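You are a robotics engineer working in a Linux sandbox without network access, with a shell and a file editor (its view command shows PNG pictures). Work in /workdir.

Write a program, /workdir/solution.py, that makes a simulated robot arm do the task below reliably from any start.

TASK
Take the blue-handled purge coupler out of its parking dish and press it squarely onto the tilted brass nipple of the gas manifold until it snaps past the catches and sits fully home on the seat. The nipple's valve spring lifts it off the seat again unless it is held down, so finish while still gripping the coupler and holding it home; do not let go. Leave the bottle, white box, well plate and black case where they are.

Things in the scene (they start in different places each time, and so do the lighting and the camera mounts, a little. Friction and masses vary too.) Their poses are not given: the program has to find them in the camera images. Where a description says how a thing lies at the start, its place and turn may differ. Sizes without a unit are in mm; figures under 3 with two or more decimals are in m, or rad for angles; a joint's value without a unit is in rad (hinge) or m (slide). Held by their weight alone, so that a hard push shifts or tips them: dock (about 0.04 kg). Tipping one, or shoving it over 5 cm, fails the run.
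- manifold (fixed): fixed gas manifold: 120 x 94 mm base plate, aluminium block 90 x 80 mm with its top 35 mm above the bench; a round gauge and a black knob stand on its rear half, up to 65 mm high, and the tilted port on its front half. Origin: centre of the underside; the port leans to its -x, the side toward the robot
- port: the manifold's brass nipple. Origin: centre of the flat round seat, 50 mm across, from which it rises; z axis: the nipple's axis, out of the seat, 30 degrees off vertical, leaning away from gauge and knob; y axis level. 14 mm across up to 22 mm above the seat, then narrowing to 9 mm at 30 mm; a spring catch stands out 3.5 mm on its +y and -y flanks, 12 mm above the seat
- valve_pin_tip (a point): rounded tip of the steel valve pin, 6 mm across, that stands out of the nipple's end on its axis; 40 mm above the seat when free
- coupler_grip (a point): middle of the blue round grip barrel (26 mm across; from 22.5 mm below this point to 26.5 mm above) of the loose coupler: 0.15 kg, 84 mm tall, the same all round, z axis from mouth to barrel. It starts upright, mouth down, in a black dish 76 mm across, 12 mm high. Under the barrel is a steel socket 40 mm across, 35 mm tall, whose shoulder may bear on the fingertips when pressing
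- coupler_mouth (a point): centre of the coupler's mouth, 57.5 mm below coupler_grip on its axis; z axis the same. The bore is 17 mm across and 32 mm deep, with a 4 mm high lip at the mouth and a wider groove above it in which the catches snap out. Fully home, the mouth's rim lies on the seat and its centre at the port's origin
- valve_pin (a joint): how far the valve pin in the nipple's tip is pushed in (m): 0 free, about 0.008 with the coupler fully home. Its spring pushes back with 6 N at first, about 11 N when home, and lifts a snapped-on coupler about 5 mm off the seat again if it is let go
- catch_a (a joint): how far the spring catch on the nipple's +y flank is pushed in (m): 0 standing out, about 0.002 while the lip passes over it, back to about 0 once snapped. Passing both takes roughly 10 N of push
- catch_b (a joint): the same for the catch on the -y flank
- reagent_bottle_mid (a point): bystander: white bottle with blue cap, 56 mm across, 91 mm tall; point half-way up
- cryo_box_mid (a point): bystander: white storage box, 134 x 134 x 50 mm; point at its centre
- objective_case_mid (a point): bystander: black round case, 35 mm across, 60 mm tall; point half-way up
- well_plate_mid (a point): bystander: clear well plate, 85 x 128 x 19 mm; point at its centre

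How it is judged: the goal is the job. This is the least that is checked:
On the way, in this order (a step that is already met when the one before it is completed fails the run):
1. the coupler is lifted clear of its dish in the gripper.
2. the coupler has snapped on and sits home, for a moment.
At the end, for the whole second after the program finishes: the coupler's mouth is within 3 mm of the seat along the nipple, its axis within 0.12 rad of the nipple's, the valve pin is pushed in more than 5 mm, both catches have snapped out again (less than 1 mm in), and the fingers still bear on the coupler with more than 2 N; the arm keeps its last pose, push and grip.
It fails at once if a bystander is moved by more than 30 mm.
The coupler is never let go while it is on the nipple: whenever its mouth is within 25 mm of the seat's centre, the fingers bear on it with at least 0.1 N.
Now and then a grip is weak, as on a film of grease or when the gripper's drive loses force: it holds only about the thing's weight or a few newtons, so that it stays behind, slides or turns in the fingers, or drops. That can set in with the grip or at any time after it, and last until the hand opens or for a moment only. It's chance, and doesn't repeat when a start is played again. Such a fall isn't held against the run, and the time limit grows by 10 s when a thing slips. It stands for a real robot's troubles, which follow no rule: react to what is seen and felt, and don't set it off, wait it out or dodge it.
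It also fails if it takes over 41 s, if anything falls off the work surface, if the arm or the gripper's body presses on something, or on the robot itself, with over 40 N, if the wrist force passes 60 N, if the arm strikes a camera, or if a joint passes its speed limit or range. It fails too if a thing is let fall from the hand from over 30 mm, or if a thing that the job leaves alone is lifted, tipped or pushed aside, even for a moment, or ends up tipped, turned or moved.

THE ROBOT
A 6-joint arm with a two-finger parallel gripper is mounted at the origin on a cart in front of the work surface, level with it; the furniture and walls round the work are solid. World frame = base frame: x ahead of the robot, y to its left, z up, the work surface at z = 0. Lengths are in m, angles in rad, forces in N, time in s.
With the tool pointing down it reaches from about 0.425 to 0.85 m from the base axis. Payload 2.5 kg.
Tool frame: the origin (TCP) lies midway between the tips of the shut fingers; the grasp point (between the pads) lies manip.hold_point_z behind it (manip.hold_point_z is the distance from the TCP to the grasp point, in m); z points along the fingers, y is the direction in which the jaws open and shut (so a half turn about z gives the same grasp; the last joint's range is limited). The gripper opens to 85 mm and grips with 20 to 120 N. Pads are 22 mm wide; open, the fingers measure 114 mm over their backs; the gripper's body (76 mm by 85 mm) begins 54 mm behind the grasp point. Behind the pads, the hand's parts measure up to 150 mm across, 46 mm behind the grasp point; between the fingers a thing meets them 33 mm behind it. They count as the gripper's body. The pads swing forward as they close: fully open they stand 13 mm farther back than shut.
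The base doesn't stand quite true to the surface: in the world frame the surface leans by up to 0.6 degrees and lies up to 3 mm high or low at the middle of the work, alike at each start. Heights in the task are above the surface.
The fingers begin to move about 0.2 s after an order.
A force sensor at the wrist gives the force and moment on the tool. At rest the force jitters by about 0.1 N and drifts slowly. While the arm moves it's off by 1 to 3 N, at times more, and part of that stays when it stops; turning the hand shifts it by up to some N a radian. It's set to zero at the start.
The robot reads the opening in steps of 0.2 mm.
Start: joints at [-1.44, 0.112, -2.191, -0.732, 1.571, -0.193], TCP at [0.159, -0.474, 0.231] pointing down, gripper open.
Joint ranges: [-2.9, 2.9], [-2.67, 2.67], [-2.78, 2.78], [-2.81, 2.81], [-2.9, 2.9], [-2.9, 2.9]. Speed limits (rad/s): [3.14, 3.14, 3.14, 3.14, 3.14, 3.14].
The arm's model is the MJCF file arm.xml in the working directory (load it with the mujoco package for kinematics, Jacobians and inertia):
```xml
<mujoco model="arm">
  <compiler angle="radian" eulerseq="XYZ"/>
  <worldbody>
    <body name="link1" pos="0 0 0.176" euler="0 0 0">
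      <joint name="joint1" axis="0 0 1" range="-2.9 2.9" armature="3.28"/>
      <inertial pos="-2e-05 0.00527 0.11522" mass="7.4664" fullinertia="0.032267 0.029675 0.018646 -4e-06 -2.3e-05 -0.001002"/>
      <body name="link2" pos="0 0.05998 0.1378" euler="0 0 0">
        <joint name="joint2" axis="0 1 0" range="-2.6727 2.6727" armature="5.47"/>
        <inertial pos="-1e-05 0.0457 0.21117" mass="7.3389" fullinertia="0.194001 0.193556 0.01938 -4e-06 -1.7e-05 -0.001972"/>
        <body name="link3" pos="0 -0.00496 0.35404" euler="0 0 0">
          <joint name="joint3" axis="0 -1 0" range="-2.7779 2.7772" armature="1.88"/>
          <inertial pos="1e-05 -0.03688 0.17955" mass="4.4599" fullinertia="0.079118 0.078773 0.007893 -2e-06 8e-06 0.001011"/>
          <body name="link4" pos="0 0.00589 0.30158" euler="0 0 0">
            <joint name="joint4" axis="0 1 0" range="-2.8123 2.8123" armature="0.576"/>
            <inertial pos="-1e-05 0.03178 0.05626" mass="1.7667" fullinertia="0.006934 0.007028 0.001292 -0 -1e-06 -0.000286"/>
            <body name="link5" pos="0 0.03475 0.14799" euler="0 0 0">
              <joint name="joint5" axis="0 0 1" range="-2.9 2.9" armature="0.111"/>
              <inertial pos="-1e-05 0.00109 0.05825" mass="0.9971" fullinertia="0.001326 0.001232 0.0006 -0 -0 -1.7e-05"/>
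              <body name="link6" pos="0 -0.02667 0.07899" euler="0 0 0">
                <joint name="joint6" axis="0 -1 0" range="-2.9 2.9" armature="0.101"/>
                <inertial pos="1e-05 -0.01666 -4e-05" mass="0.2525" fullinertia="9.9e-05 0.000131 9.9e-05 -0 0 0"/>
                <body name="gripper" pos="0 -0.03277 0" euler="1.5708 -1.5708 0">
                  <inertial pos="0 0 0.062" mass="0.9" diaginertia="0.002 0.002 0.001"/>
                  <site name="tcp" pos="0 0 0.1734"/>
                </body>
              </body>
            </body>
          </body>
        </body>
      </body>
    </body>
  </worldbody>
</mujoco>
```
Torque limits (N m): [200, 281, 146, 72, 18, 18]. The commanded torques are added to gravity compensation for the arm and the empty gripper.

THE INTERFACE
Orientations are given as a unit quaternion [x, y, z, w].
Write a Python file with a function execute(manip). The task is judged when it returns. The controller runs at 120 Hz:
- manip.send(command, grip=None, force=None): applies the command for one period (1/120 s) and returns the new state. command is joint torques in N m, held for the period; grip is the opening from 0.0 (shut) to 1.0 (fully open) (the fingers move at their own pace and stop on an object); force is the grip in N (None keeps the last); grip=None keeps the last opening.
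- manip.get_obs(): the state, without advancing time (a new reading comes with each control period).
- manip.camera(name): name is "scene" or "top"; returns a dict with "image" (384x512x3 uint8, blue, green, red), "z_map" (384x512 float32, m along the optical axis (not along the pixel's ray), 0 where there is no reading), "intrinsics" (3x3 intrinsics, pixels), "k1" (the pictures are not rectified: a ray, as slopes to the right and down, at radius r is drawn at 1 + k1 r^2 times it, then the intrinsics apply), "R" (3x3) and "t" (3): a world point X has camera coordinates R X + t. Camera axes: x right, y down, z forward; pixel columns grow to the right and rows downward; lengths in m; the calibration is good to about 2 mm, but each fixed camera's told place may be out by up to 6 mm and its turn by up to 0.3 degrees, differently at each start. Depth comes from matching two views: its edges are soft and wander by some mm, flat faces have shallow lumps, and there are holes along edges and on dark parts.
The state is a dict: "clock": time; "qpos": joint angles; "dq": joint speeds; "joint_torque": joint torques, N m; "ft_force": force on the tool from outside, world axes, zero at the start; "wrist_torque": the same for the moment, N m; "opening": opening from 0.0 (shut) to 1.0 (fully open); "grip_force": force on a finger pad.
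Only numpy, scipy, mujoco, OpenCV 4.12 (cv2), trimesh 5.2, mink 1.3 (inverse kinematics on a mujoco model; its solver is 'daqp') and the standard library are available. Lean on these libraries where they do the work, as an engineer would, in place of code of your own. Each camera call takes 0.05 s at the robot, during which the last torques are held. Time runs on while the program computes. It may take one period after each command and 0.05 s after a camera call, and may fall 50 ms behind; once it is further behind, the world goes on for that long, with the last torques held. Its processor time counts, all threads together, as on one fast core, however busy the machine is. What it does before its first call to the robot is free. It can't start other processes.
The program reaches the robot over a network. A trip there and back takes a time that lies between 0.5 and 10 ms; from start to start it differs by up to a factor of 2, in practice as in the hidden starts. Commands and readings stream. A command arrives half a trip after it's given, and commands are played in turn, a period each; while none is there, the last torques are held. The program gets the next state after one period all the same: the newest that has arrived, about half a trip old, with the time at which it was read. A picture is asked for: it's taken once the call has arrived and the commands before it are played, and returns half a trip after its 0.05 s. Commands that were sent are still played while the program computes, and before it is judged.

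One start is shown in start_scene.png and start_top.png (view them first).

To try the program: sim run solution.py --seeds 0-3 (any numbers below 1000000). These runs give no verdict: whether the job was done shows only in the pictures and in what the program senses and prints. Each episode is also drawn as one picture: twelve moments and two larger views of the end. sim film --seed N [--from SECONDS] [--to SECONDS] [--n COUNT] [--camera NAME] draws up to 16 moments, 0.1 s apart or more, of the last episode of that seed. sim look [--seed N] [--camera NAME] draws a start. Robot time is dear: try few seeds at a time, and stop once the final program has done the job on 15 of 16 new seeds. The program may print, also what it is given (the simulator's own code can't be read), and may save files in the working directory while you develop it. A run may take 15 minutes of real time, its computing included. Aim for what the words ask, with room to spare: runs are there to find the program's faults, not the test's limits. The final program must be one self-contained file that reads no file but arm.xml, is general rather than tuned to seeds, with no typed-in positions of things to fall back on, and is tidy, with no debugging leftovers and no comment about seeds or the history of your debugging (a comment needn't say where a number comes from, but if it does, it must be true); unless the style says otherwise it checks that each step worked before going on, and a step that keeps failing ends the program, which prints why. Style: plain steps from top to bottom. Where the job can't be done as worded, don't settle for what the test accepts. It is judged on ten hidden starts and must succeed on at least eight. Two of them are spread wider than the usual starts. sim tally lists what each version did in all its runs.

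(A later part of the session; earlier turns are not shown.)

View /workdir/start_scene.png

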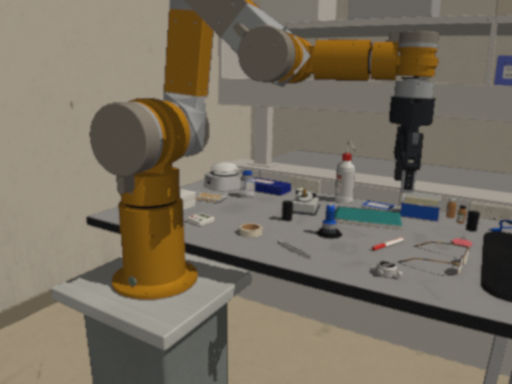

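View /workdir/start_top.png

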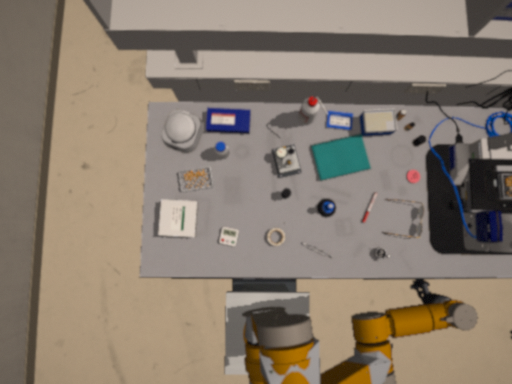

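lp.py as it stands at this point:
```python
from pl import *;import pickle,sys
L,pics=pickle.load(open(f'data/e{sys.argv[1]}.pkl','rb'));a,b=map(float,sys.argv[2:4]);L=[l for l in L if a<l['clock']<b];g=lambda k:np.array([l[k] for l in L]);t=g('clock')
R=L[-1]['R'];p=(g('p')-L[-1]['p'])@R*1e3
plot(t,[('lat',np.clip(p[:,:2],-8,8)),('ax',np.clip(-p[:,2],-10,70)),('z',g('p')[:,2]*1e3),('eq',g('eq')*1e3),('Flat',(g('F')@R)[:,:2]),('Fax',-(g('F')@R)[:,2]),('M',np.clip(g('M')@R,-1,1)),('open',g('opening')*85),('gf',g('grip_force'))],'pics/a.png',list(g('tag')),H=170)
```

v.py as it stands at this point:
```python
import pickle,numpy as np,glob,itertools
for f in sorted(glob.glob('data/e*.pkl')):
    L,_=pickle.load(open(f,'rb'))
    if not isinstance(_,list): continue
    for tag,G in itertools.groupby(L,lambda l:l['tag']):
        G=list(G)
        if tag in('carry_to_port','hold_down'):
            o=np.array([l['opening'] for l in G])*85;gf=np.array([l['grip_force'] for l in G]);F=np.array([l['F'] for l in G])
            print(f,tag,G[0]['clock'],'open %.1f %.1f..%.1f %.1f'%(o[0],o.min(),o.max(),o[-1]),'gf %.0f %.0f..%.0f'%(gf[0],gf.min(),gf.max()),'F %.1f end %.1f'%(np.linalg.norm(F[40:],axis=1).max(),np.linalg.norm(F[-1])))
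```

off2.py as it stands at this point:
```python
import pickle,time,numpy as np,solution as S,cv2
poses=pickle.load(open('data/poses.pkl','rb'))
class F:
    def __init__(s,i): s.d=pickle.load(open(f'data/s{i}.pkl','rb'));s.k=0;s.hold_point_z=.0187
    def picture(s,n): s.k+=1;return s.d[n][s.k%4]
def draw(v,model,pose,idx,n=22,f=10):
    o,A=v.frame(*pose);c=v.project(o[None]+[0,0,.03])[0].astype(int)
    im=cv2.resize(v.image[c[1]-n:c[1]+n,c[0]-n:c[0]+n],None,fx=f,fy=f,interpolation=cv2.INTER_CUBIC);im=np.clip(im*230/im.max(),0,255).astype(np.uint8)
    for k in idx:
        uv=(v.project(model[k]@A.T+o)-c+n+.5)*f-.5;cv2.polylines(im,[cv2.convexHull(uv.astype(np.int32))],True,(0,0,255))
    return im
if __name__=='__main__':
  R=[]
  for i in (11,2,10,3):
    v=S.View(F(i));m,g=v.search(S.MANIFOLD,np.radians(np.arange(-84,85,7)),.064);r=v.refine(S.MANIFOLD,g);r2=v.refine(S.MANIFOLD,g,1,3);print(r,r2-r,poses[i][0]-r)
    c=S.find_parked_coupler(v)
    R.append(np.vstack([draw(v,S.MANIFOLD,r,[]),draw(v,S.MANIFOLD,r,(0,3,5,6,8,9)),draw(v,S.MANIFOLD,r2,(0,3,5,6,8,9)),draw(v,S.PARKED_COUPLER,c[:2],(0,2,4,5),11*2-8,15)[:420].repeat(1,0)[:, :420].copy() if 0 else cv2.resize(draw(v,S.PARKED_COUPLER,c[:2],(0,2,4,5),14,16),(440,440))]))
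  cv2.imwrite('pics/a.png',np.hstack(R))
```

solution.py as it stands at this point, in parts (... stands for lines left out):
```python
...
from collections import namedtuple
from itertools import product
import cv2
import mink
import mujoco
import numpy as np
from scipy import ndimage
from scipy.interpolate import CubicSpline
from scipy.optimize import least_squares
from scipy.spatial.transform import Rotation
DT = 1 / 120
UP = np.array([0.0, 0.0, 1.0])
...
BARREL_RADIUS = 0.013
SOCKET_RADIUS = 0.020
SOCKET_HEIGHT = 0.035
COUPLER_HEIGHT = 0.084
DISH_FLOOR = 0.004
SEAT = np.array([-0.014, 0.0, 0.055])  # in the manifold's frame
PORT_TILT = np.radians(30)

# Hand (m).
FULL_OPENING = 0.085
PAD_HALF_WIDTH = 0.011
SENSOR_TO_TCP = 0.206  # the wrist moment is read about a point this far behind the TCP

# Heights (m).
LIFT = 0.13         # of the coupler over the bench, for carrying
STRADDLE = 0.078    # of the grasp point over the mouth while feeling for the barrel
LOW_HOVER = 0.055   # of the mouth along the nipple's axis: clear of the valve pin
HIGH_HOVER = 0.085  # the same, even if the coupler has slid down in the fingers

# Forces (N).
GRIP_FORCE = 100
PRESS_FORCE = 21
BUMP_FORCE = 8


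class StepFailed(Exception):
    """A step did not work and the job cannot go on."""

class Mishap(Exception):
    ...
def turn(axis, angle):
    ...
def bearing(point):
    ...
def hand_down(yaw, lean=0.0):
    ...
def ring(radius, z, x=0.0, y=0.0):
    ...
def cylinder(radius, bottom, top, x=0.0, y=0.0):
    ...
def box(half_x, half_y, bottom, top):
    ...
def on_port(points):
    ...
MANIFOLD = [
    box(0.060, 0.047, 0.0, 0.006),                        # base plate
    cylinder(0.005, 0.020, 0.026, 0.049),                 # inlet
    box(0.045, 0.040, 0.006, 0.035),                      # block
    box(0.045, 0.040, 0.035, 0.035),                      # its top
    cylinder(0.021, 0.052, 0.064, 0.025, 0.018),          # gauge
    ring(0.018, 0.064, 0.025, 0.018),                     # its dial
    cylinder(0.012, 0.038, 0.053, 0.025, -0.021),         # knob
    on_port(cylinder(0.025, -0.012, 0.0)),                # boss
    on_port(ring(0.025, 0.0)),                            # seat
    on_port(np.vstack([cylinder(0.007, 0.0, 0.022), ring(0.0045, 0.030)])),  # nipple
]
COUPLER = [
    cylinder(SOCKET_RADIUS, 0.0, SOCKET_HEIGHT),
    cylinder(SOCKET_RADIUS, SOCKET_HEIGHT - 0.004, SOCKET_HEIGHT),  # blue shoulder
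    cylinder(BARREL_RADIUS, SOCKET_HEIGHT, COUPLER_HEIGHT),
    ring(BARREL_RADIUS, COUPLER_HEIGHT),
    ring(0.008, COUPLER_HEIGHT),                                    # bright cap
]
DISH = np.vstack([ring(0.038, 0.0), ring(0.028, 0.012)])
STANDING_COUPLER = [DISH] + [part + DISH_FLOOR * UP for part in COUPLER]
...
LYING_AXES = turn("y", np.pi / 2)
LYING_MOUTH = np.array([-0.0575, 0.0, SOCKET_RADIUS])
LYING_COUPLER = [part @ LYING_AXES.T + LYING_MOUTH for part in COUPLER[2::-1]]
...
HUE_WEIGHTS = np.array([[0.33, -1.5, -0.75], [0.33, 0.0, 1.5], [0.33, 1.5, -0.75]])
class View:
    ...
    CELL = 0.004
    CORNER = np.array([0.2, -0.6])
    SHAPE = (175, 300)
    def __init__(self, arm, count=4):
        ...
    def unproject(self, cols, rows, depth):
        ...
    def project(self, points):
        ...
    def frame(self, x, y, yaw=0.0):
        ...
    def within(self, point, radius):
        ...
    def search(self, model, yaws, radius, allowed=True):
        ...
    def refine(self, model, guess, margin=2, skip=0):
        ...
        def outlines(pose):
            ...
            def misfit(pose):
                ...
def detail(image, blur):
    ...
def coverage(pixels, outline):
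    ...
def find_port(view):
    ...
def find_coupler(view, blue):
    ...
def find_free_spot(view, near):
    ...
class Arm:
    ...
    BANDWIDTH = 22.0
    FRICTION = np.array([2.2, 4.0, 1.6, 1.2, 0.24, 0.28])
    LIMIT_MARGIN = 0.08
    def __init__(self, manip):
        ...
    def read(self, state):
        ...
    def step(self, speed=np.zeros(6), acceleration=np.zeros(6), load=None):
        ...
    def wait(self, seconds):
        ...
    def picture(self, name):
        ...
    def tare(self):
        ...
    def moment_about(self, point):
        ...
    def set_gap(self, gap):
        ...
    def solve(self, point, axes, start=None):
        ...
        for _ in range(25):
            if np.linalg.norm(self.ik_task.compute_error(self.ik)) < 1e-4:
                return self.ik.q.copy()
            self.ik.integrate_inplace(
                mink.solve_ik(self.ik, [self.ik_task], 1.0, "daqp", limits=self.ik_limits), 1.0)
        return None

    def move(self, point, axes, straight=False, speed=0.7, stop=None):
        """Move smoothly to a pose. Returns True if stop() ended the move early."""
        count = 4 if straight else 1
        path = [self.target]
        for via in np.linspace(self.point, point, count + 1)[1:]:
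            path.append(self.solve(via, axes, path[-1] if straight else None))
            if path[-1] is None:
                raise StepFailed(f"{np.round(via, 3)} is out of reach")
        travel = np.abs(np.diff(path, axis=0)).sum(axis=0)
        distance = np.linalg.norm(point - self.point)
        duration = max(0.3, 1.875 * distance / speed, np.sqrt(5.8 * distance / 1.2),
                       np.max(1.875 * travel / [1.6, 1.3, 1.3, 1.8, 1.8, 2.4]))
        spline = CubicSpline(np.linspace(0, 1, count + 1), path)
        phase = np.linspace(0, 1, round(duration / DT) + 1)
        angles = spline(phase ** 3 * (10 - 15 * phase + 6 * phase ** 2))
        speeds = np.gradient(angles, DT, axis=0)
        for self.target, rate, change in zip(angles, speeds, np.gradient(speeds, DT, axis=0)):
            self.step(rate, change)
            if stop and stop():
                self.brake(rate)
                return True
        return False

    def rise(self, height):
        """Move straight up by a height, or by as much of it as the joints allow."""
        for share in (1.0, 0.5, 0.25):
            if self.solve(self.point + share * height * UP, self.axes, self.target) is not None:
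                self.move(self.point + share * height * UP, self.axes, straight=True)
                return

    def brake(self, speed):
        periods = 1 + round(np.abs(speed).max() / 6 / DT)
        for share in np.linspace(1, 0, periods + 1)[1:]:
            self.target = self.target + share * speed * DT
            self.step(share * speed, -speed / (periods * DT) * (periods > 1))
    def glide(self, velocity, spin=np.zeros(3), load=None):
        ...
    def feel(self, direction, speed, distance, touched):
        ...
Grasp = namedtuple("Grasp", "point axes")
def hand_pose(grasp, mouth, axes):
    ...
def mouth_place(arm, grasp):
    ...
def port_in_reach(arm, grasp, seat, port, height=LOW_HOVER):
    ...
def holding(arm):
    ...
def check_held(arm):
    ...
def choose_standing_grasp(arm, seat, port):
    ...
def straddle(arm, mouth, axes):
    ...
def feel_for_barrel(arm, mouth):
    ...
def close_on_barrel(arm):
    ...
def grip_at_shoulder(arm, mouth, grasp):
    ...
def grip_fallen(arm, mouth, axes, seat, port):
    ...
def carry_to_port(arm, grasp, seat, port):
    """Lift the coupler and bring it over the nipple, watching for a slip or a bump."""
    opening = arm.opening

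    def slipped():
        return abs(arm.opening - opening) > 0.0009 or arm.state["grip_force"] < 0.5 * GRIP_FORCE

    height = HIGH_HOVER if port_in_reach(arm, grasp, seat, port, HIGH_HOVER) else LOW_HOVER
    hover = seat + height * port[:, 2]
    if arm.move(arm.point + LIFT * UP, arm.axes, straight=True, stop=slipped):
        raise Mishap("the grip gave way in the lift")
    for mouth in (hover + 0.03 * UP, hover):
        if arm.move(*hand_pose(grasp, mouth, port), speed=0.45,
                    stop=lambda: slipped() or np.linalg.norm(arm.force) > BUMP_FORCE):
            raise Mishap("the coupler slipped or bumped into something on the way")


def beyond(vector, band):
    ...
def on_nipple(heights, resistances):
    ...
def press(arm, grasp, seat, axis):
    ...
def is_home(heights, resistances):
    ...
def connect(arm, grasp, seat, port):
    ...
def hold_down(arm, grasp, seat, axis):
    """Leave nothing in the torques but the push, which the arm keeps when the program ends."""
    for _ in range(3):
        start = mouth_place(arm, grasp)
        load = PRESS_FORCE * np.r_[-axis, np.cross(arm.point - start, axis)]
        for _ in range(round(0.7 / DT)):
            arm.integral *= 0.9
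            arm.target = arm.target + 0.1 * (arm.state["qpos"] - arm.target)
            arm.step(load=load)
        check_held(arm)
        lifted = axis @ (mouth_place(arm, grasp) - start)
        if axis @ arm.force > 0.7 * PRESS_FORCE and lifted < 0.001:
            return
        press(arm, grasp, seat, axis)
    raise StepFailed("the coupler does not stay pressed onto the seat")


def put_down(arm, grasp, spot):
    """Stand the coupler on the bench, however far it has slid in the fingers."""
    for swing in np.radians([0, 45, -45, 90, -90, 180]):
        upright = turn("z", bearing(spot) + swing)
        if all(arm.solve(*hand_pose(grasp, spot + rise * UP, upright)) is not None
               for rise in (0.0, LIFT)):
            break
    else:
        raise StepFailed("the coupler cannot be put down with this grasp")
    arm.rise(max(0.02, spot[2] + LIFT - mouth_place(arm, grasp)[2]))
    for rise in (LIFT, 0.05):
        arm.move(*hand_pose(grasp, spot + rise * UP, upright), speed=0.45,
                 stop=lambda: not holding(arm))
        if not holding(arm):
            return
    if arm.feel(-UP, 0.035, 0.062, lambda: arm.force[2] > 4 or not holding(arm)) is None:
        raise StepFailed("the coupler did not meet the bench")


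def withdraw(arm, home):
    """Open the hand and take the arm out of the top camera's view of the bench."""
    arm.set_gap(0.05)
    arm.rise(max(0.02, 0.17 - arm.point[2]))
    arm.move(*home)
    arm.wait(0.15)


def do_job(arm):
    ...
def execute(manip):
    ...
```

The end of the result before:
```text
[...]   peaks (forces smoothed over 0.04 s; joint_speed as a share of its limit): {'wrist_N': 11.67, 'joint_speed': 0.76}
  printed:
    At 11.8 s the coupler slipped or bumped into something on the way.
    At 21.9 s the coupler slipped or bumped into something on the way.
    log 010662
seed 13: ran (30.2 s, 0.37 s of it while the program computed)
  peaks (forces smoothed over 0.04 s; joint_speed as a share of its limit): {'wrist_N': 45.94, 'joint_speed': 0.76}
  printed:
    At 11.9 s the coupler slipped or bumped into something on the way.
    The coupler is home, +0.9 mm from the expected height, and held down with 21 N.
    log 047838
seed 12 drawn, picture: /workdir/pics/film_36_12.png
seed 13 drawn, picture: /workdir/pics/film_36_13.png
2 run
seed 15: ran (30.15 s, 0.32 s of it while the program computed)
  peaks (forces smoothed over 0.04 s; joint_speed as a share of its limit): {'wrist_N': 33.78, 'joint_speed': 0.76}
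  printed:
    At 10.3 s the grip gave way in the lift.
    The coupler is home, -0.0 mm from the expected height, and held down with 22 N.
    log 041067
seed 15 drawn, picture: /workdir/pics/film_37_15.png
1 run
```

```bash
cd /workdir; python3 lp.py 010662 17 41; python3 - <<'E'
import pickle,numpy as np
for k in ('047838','041067'):
    L,_=pickle.load(open(f'data/e{k}.pkl','rb'));F=np.array([np.linalg.norm(l['ft_force']) for l in L]);print(F.max(),L[F.argmax()]['clock'],L[F.argmax()]['tag'],L[-1]['clock'],L[-1]['R'][:,2],L[-1]['opening']*85)
E
```

View /workdir/pics/a.png

View /workdir/pics/film_36_12.png

```text
21.326267132207583 27.8833 press 28.7667 [-0.48785779  0.11823783 -0.86487837] 22.62950819672131
22.21504981352465 27.925 press 28.7333 [ 0.46066001 -0.19286367 -0.86636941] 23.78407494145199
```

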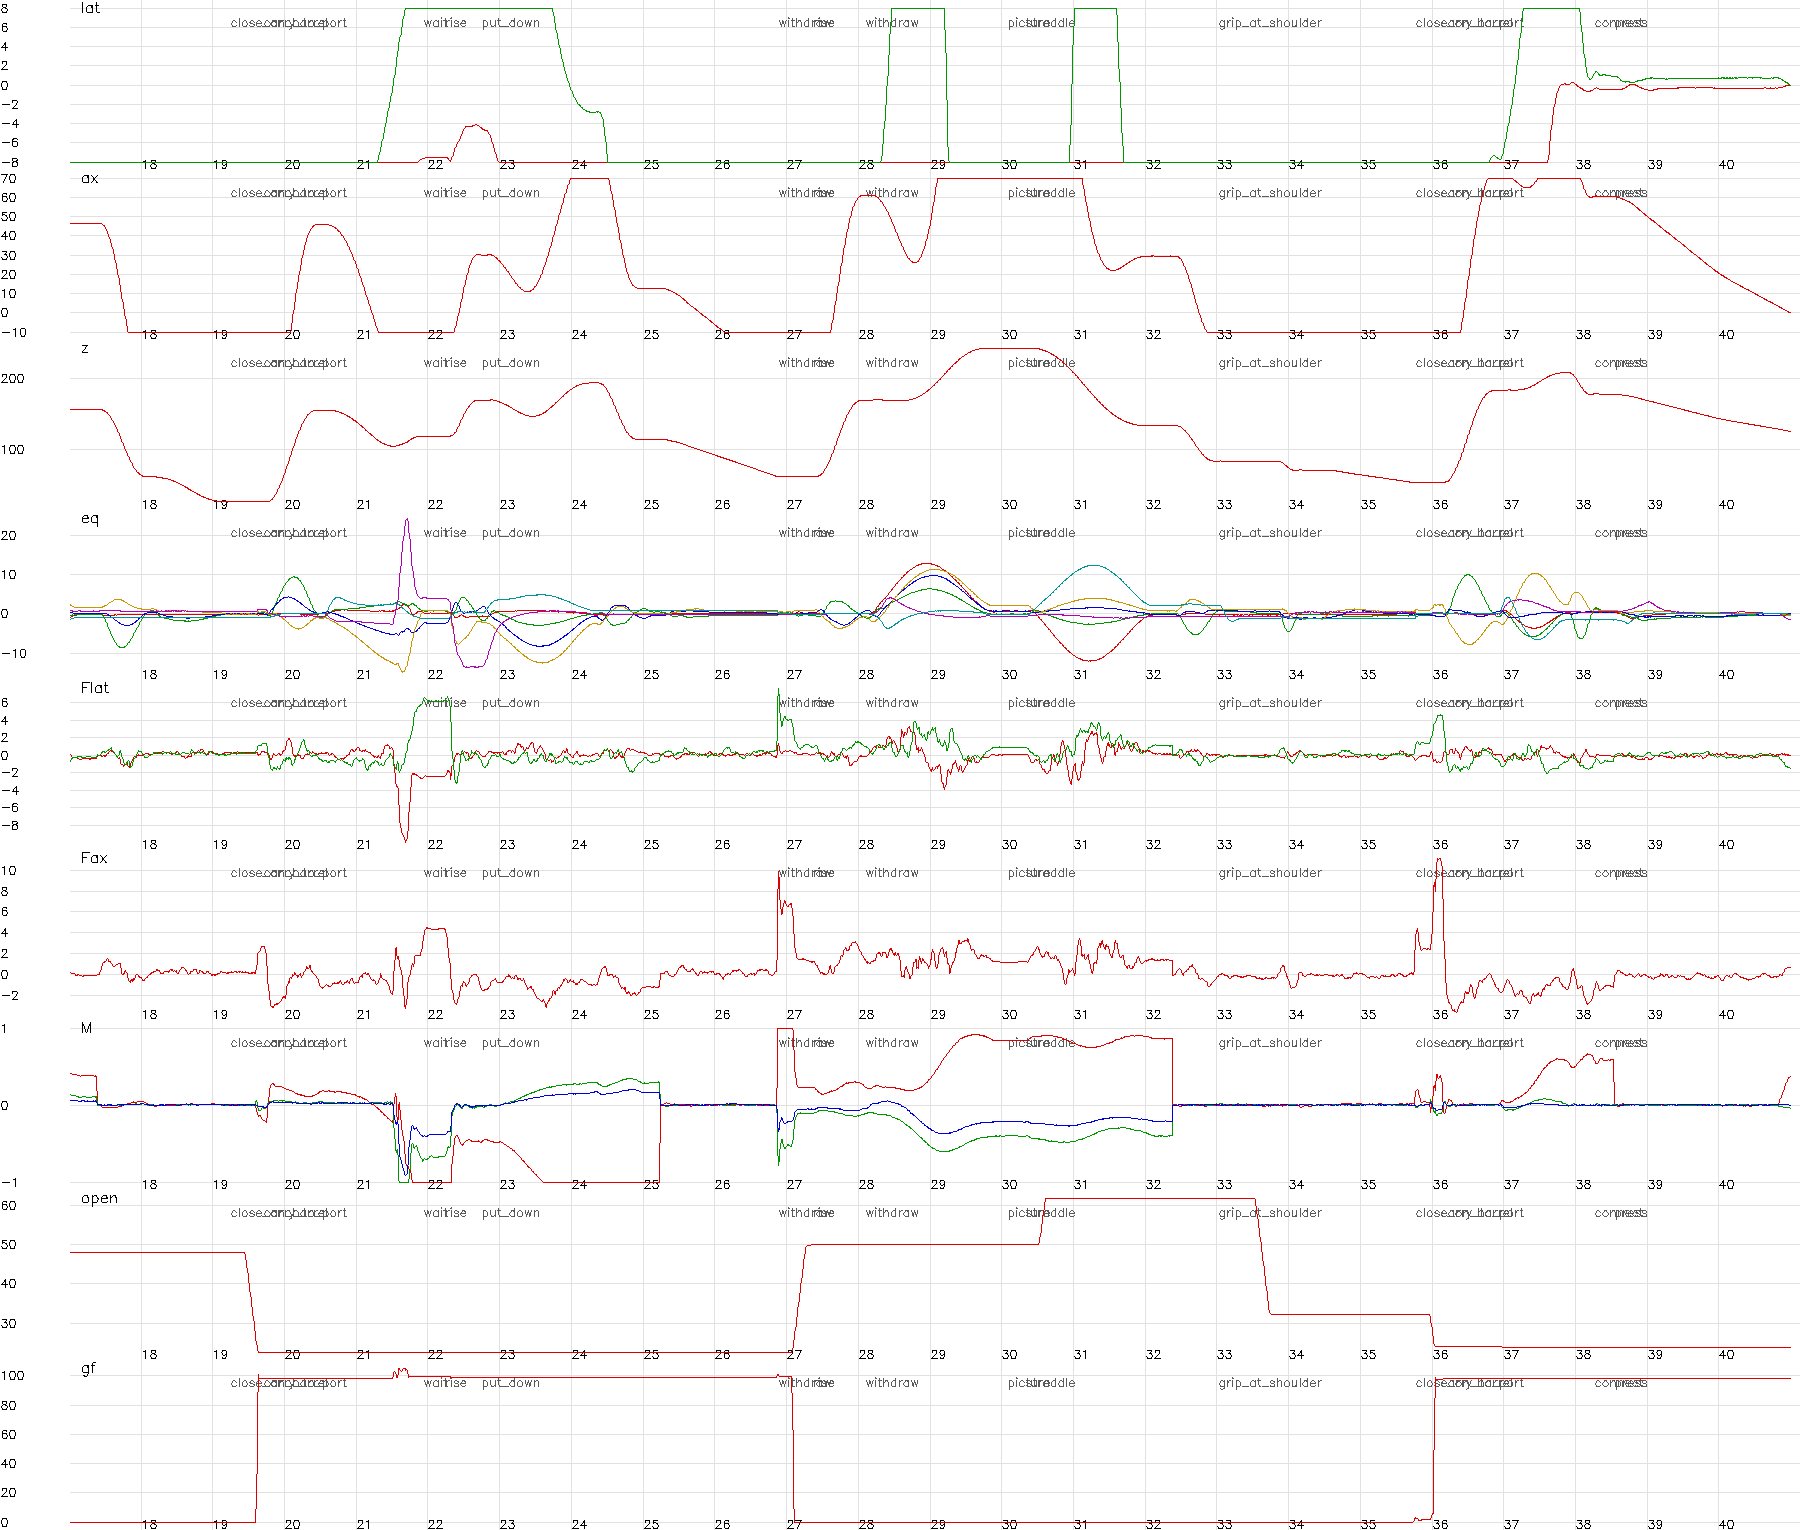

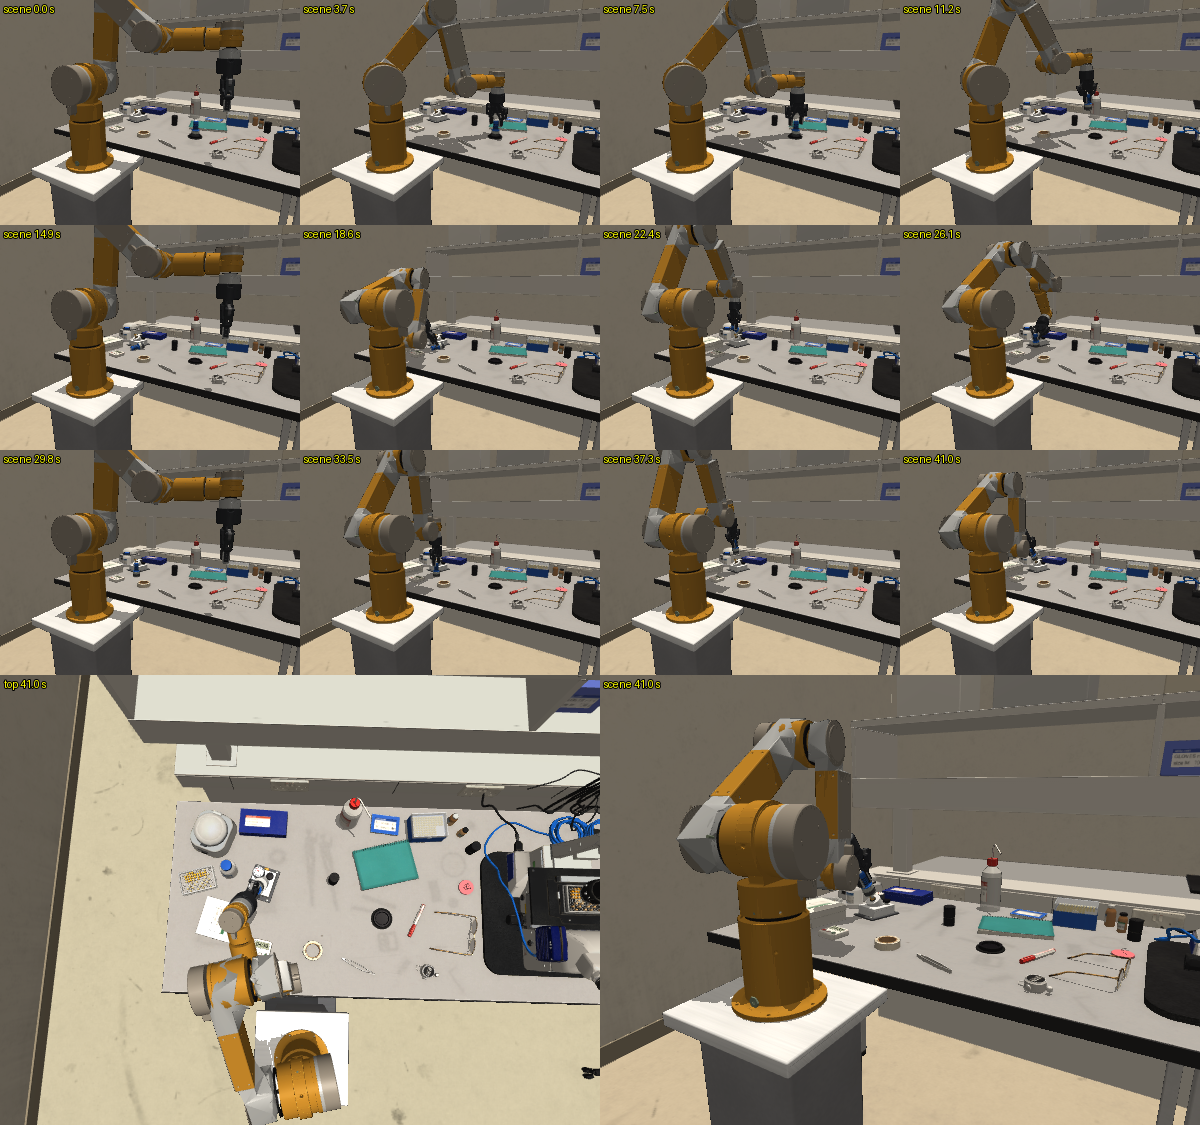

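```bash
cd /workdir; python3 - <<'E'
s=open('solution.py').read()
a=s.index("    def move(self");b=s.index("        travel = np.abs")
s=s[:a]+'''    def plan(self, point, axes, straight):
        """Joint waypoints to a pose: a straight line, or a swing of the joints that doesn't sag."""
        goal = self.solve(point, axes, self.target if straight else None)
        if goal is None:
            raise StepFailed(f"{np.round(point, 3)} is out of reach")
        path = np.linspace(self.target, goal, 5)
        for angles, on_line in zip(path[1:-1], np.linspace(self.point, point, 5)[1:-1]):
            self.ik.update(angles)
            pose = self.ik.get_transform_frame_to_world("tcp", "site")
            via = on_line if straight else np.r_[pose.translation()[:2], on_line[2]]
            corrected = self.solve(via, pose.rotation().as_matrix(), angles)
            if corrected is not None:
                angles[:] = corrected
        return path

    def move(self, point, axes, straight=False, speed=0.7, stop=None):
        """Move smoothly to a pose. Returns True if stop() ended the move early."""
        path = self.plan(point, axes, straight)
'''+s[b:]
s=s.replace("travel = np.abs(np.diff(path, axis=0)).sum(axis=0)","travel = np.abs(np.diff(path, axis=0)).max(axis=0) * (len(path) - 1)")
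s=s.replace("np.linspace(0, 1, count + 1), path","np.linspace(0, 1, len(path)), path")
s=s.replace('''    def rise(self, height):
        """Move straight up by a height, or by as much of it as the joints allow."""
        for share in (1.0, 0.5, 0.25):
            if self.solve(self.point + share * height * UP, self.axes, self.target) is not None:
                self.move(self.point + share * height * UP, self.axes, straight=True)
                return
''','''    def rise(self, stop=None):
        """Move straight up to the carrying height, or as far toward it as the joints allow."""
        for share in (1.0, 0.75, 0.5, 0.25):
            point = self.point + share * max(0.02, CARRY_HEIGHT - self.point[2]) * UP
            if self.solve(point, self.axes, self.target) is not None:
                return self.move(point, self.axes, straight=True, stop=stop)
        return False
''')
s=s.replace("LIFT = 0.13         # of the coupler over the bench, for carrying","CARRY_HEIGHT = 0.19  # of the grasp point over the bench\nAPPROACH = 0.13      # over a place on the bench, before going down to it")
s=s.replace("STRADDLE = 0.078    #","STRADDLE = 0.078     #").replace("LOW_HOVER = 0.055   #","LOW_HOVER = 0.055    #").replace("HIGH_HOVER = 0.085  #","HIGH_HOVER = 0.085   #")
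s=s.replace("if arm.move(arm.point + LIFT * UP, arm.axes, straight=True, stop=slipped):","if arm.rise(stop=slipped):")
s=s.replace("arm.rise(max(0.02, spot[2] + LIFT - mouth_place(arm, grasp)[2]))","arm.rise()").replace("arm.rise(max(0.02, 0.17 - arm.point[2]))","arm.rise()").replace("LIFT","APPROACH")
s=s.replace("PRESS_FORCE = 21","PRESS_FORCE = 22\nHOLD_FORCE = 18").replace("load = PRESS_FORCE * np.r_","load = HOLD_FORCE * np.r_").replace("> 0.7 * PRESS_FORCE and","> 0.8 * HOLD_FORCE and")
open('solution.py','w').write(s)
E
(cat solution.py inj_drop.py tail.py; echo "T0=1.5;DUR=.25") > dev.py; sim run dev.py --seeds 12,16; sed -n 1,75p solution.py
```

```text
seed 12: ran (32.74 s, 0.38 s of it while the program computed)
  peaks (forces smoothed over 0.04 s; joint_speed as a share of its limit): {'wrist_N': 41.6, 'joint_speed': 0.76}
  printed:
    At 11.7 s the coupler slipped or bumped into something on the way.
    The coupler is home, -2.7 mm from the expected height, and held down with 22 N.
    log 010662
seed 16: ran (16.77 s, 0.33 s of it while the program computed)
  peaks (forces smoothed over 0.04 s; joint_speed as a share of its limit): {'wrist_N': 8.52, 'joint_speed': 0.76}
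  printed:
    At 11.9 s the coupler slipped or bumped into something on the way.
    Giving up: the fallen coupler is out of reach.
    log 031731
seed 12 drawn, picture: /workdir/pics/film_39_12.png
seed 16 drawn, picture: /workdir/pics/film_39_16.png
2 run
"""Take the purge coupler from its dish, snap it onto the manifold's nipple and hold it home.

The top camera gives the places of coupler and manifold, but its calibration is out by more
than the bore's clearance. The fingers therefore feel for the coupler, and the difference
between where it was felt and where it was seen corrects the place of the nipple as well.
"""
from collections import namedtuple
from itertools import product

import cv2
import mink
import mujoco
import numpy as np
from scipy import ndimage
from scipy.interpolate import CubicSpline
from scipy.optimize import least_squares
from scipy.spatial.transform import Rotation

DT = 1 / 120
UP = np.array([0.0, 0.0, 1.0])

# Parts (m).
BARREL_RADIUS = 0.013
SOCKET_RADIUS = 0.020
SOCKET_HEIGHT = 0.035
COUPLER_HEIGHT = 0.084
DISH_FLOOR = 0.004
SEAT = np.array([-0.014, 0.0, 0.055])  # in the manifold's frame
PORT_TILT = np.radians(30)

# Hand (m).
FULL_OPENING = 0.085
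PAD_HALF_WIDTH = 0.011
SENSOR_TO_TCP = 0.206  # the wrist moment is read about a point this far behind the TCP

# Heights (m).
CARRY_HEIGHT = 0.19  # of the grasp point over the bench
APPROACH = 0.13      # over a place on the bench, before going down to it
STRADDLE = 0.078     # of the grasp point over the mouth while feeling for the barrel
LOW_HOVER = 0.055    # of the mouth along the nipple's axis: clear of the valve pin
HIGH_HOVER = 0.085   # the same, even if the coupler has slid down in the fingers

# Forces (N).
GRIP_FORCE = 100
PRESS_FORCE = 22
HOLD_FORCE = 18
BUMP_FORCE = 8


class StepFailed(Exception):
    """A step did not work and the job cannot go on."""


class Mishap(Exception):
    """A step did not work, but a fresh grip on the coupler may cure it."""


def turn(axis, angle):
    return Rotation.from_euler(axis, angle).as_matrix()


def bearing(point):
    """Direction of a point from the robot's base."""
    return np.arctan2(point[1], point[0])


def hand_down(yaw, lean=0.0):
    """Tool orientation pointing down, with the wrist leaning toward the direction yaw."""
    return turn("z", yaw) @ turn("y", lean) @ np.diag([1.0, -1.0, -1.0])


# ---------------------------------------------------------------- seeing

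def ring(radius, z, x=0.0, y=0.0):
    angles = np.linspace(0, 2 * np.pi, 16, endpoint=False)
```

```bash
cd /workdir; cat > v.py <<'E'
from off2 import *
from itertools import product
class G:
    def __init__(s,sh): s.it=iter(sh)
    def picture(s,n): return next(s.it)
sh=pickle.load(open('data/e031731.pkl','rb'))[1];v0=S.View(G(sh));v=S.View(G(sh[4:]));seat,port=S.find_port(v0);c,_=S.find_coupler(v0,v0.blue)
ob=S.ndimage.binary_dilation(v0.blue&~v0.within(c,.045),iterations=2);m,ax=S.find_coupler(v,v.blue&~ob);print(seat,port[:,2],m,ax[:,2])
A=S.Arm(F(0))
for lean,flip in product(np.radians([45,60,75,90,105]),(0,np.pi)):
    tool=S.hand_down(np.pi,lean)@S.turn('z',flip);ob=S.Grasp(.06*S.UP-.005*tool[:,2],tool);p,h=S.hand_pose(ob,m,ax)
    print(round(lean,2),round(flip),[A.solve(p+r*S.UP,h) is not None for r in (0,.08,.13)],[int(S.port_in_reach(A,S.Grasp(*S.hand_pose(ob,np.zeros(3),S.turn('z',np.pi+r))),seat,port)) for r in np.radians([0,40,-40,70,-70])])
E
python3 v.py
```

View /workdir/pics/film_39_16.png

```text
[0.59525141 0.07706292 0.05730892] [-0.49857514  0.06476447  0.86442373] [ 0.61365323 -0.00751065  0.02198343] [ 0.9317662  -0.36305623  0.00138771]
Traceback (most recent call last):
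  File "/workdir/v.py", line 8, in <module>
    A=S.Arm(F(0))
  File "/workdir/solution.py", line 319, in __init__
    self.read(manip.get_obs())
              ^^^^^^^^^^^^^
AttributeError: 'F' object has no attribute 'get_obs'
```

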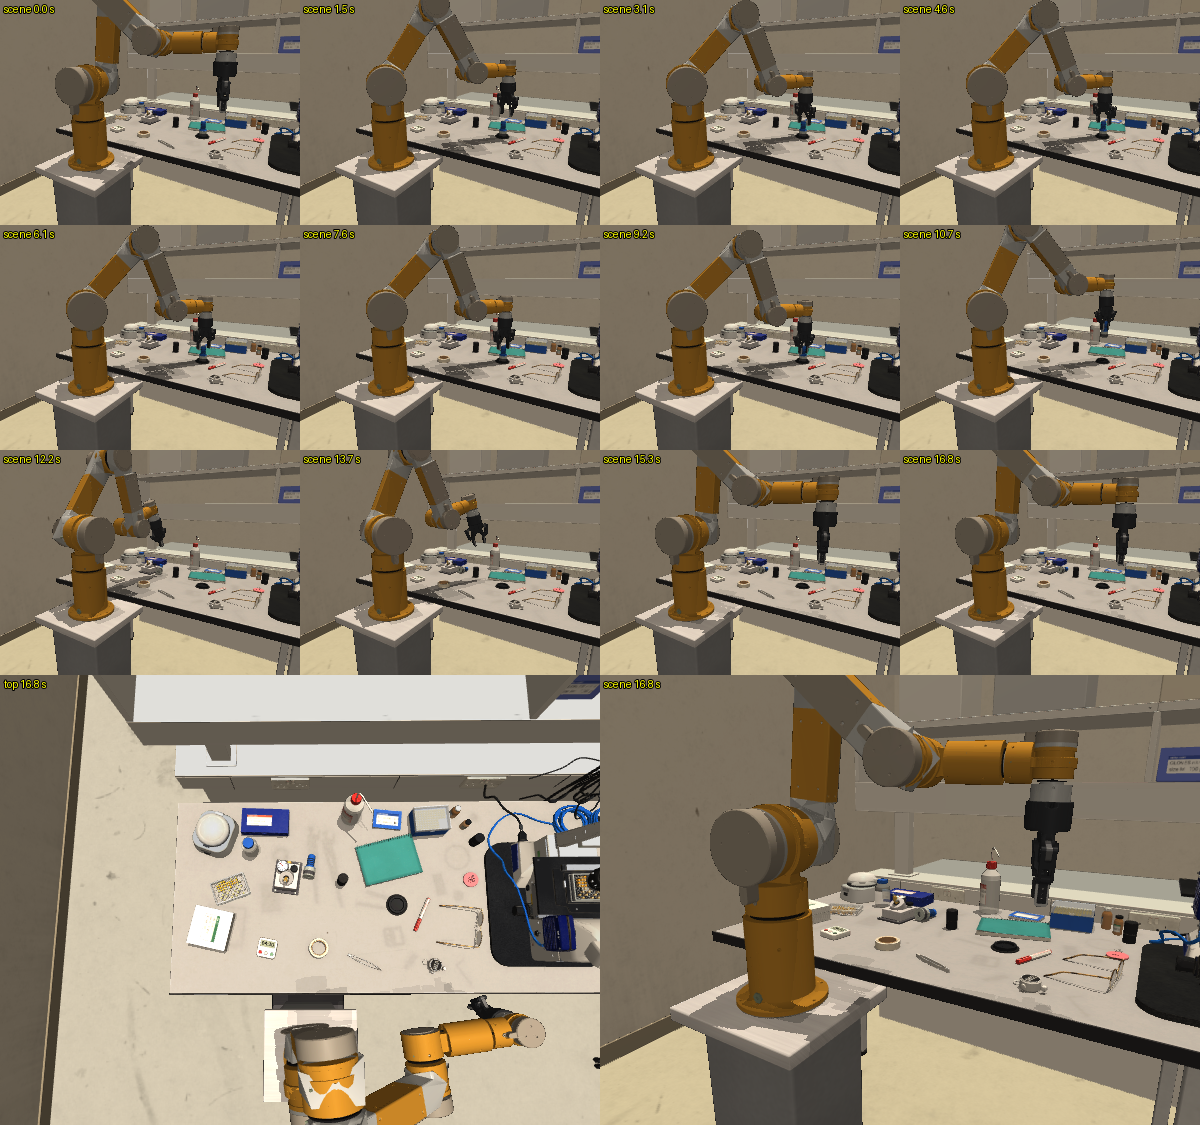

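```bash
cd /workdir; sed -i "s/^    def picture(s,n): s.k+=1;return s.d\[n\]\[s.k%4\]/&\n    def get_obs(s): return s.d['obs']/" off2.py; python3 v.py
```

```text
[0.59525141 0.07706292 0.05730892] [-0.49857514  0.06476447  0.86442373] [ 0.61365323 -0.00751065  0.02198343] [ 0.9317662  -0.36305623  0.00138771]
0.79 0 [False, False, False] [1, 1, 1, 1, 1]
0.79 3 [True, False, False] [0, 0, 1, 1, 1]
1.05 0 [False, False, False] [1, 1, 1, 1, 1]
1.05 3 [True, True, True] [0, 0, 0, 0, 1]
1.31 0 [False, False, False] [1, 1, 1, 1, 1]
1.31 3 [True, True, True] [0, 0, 0, 0, 0]
1.57 0 [False, False, False] [1, 0, 1, 1, 1]
1.57 3 [True, True, True] [0, 0, 0, 0, 0]
1.83 0 [False, False, False] [0, 0, 0, 0, 0]
1.83 3 [True, True, True] [0, 0, 0, 0, 0]
```

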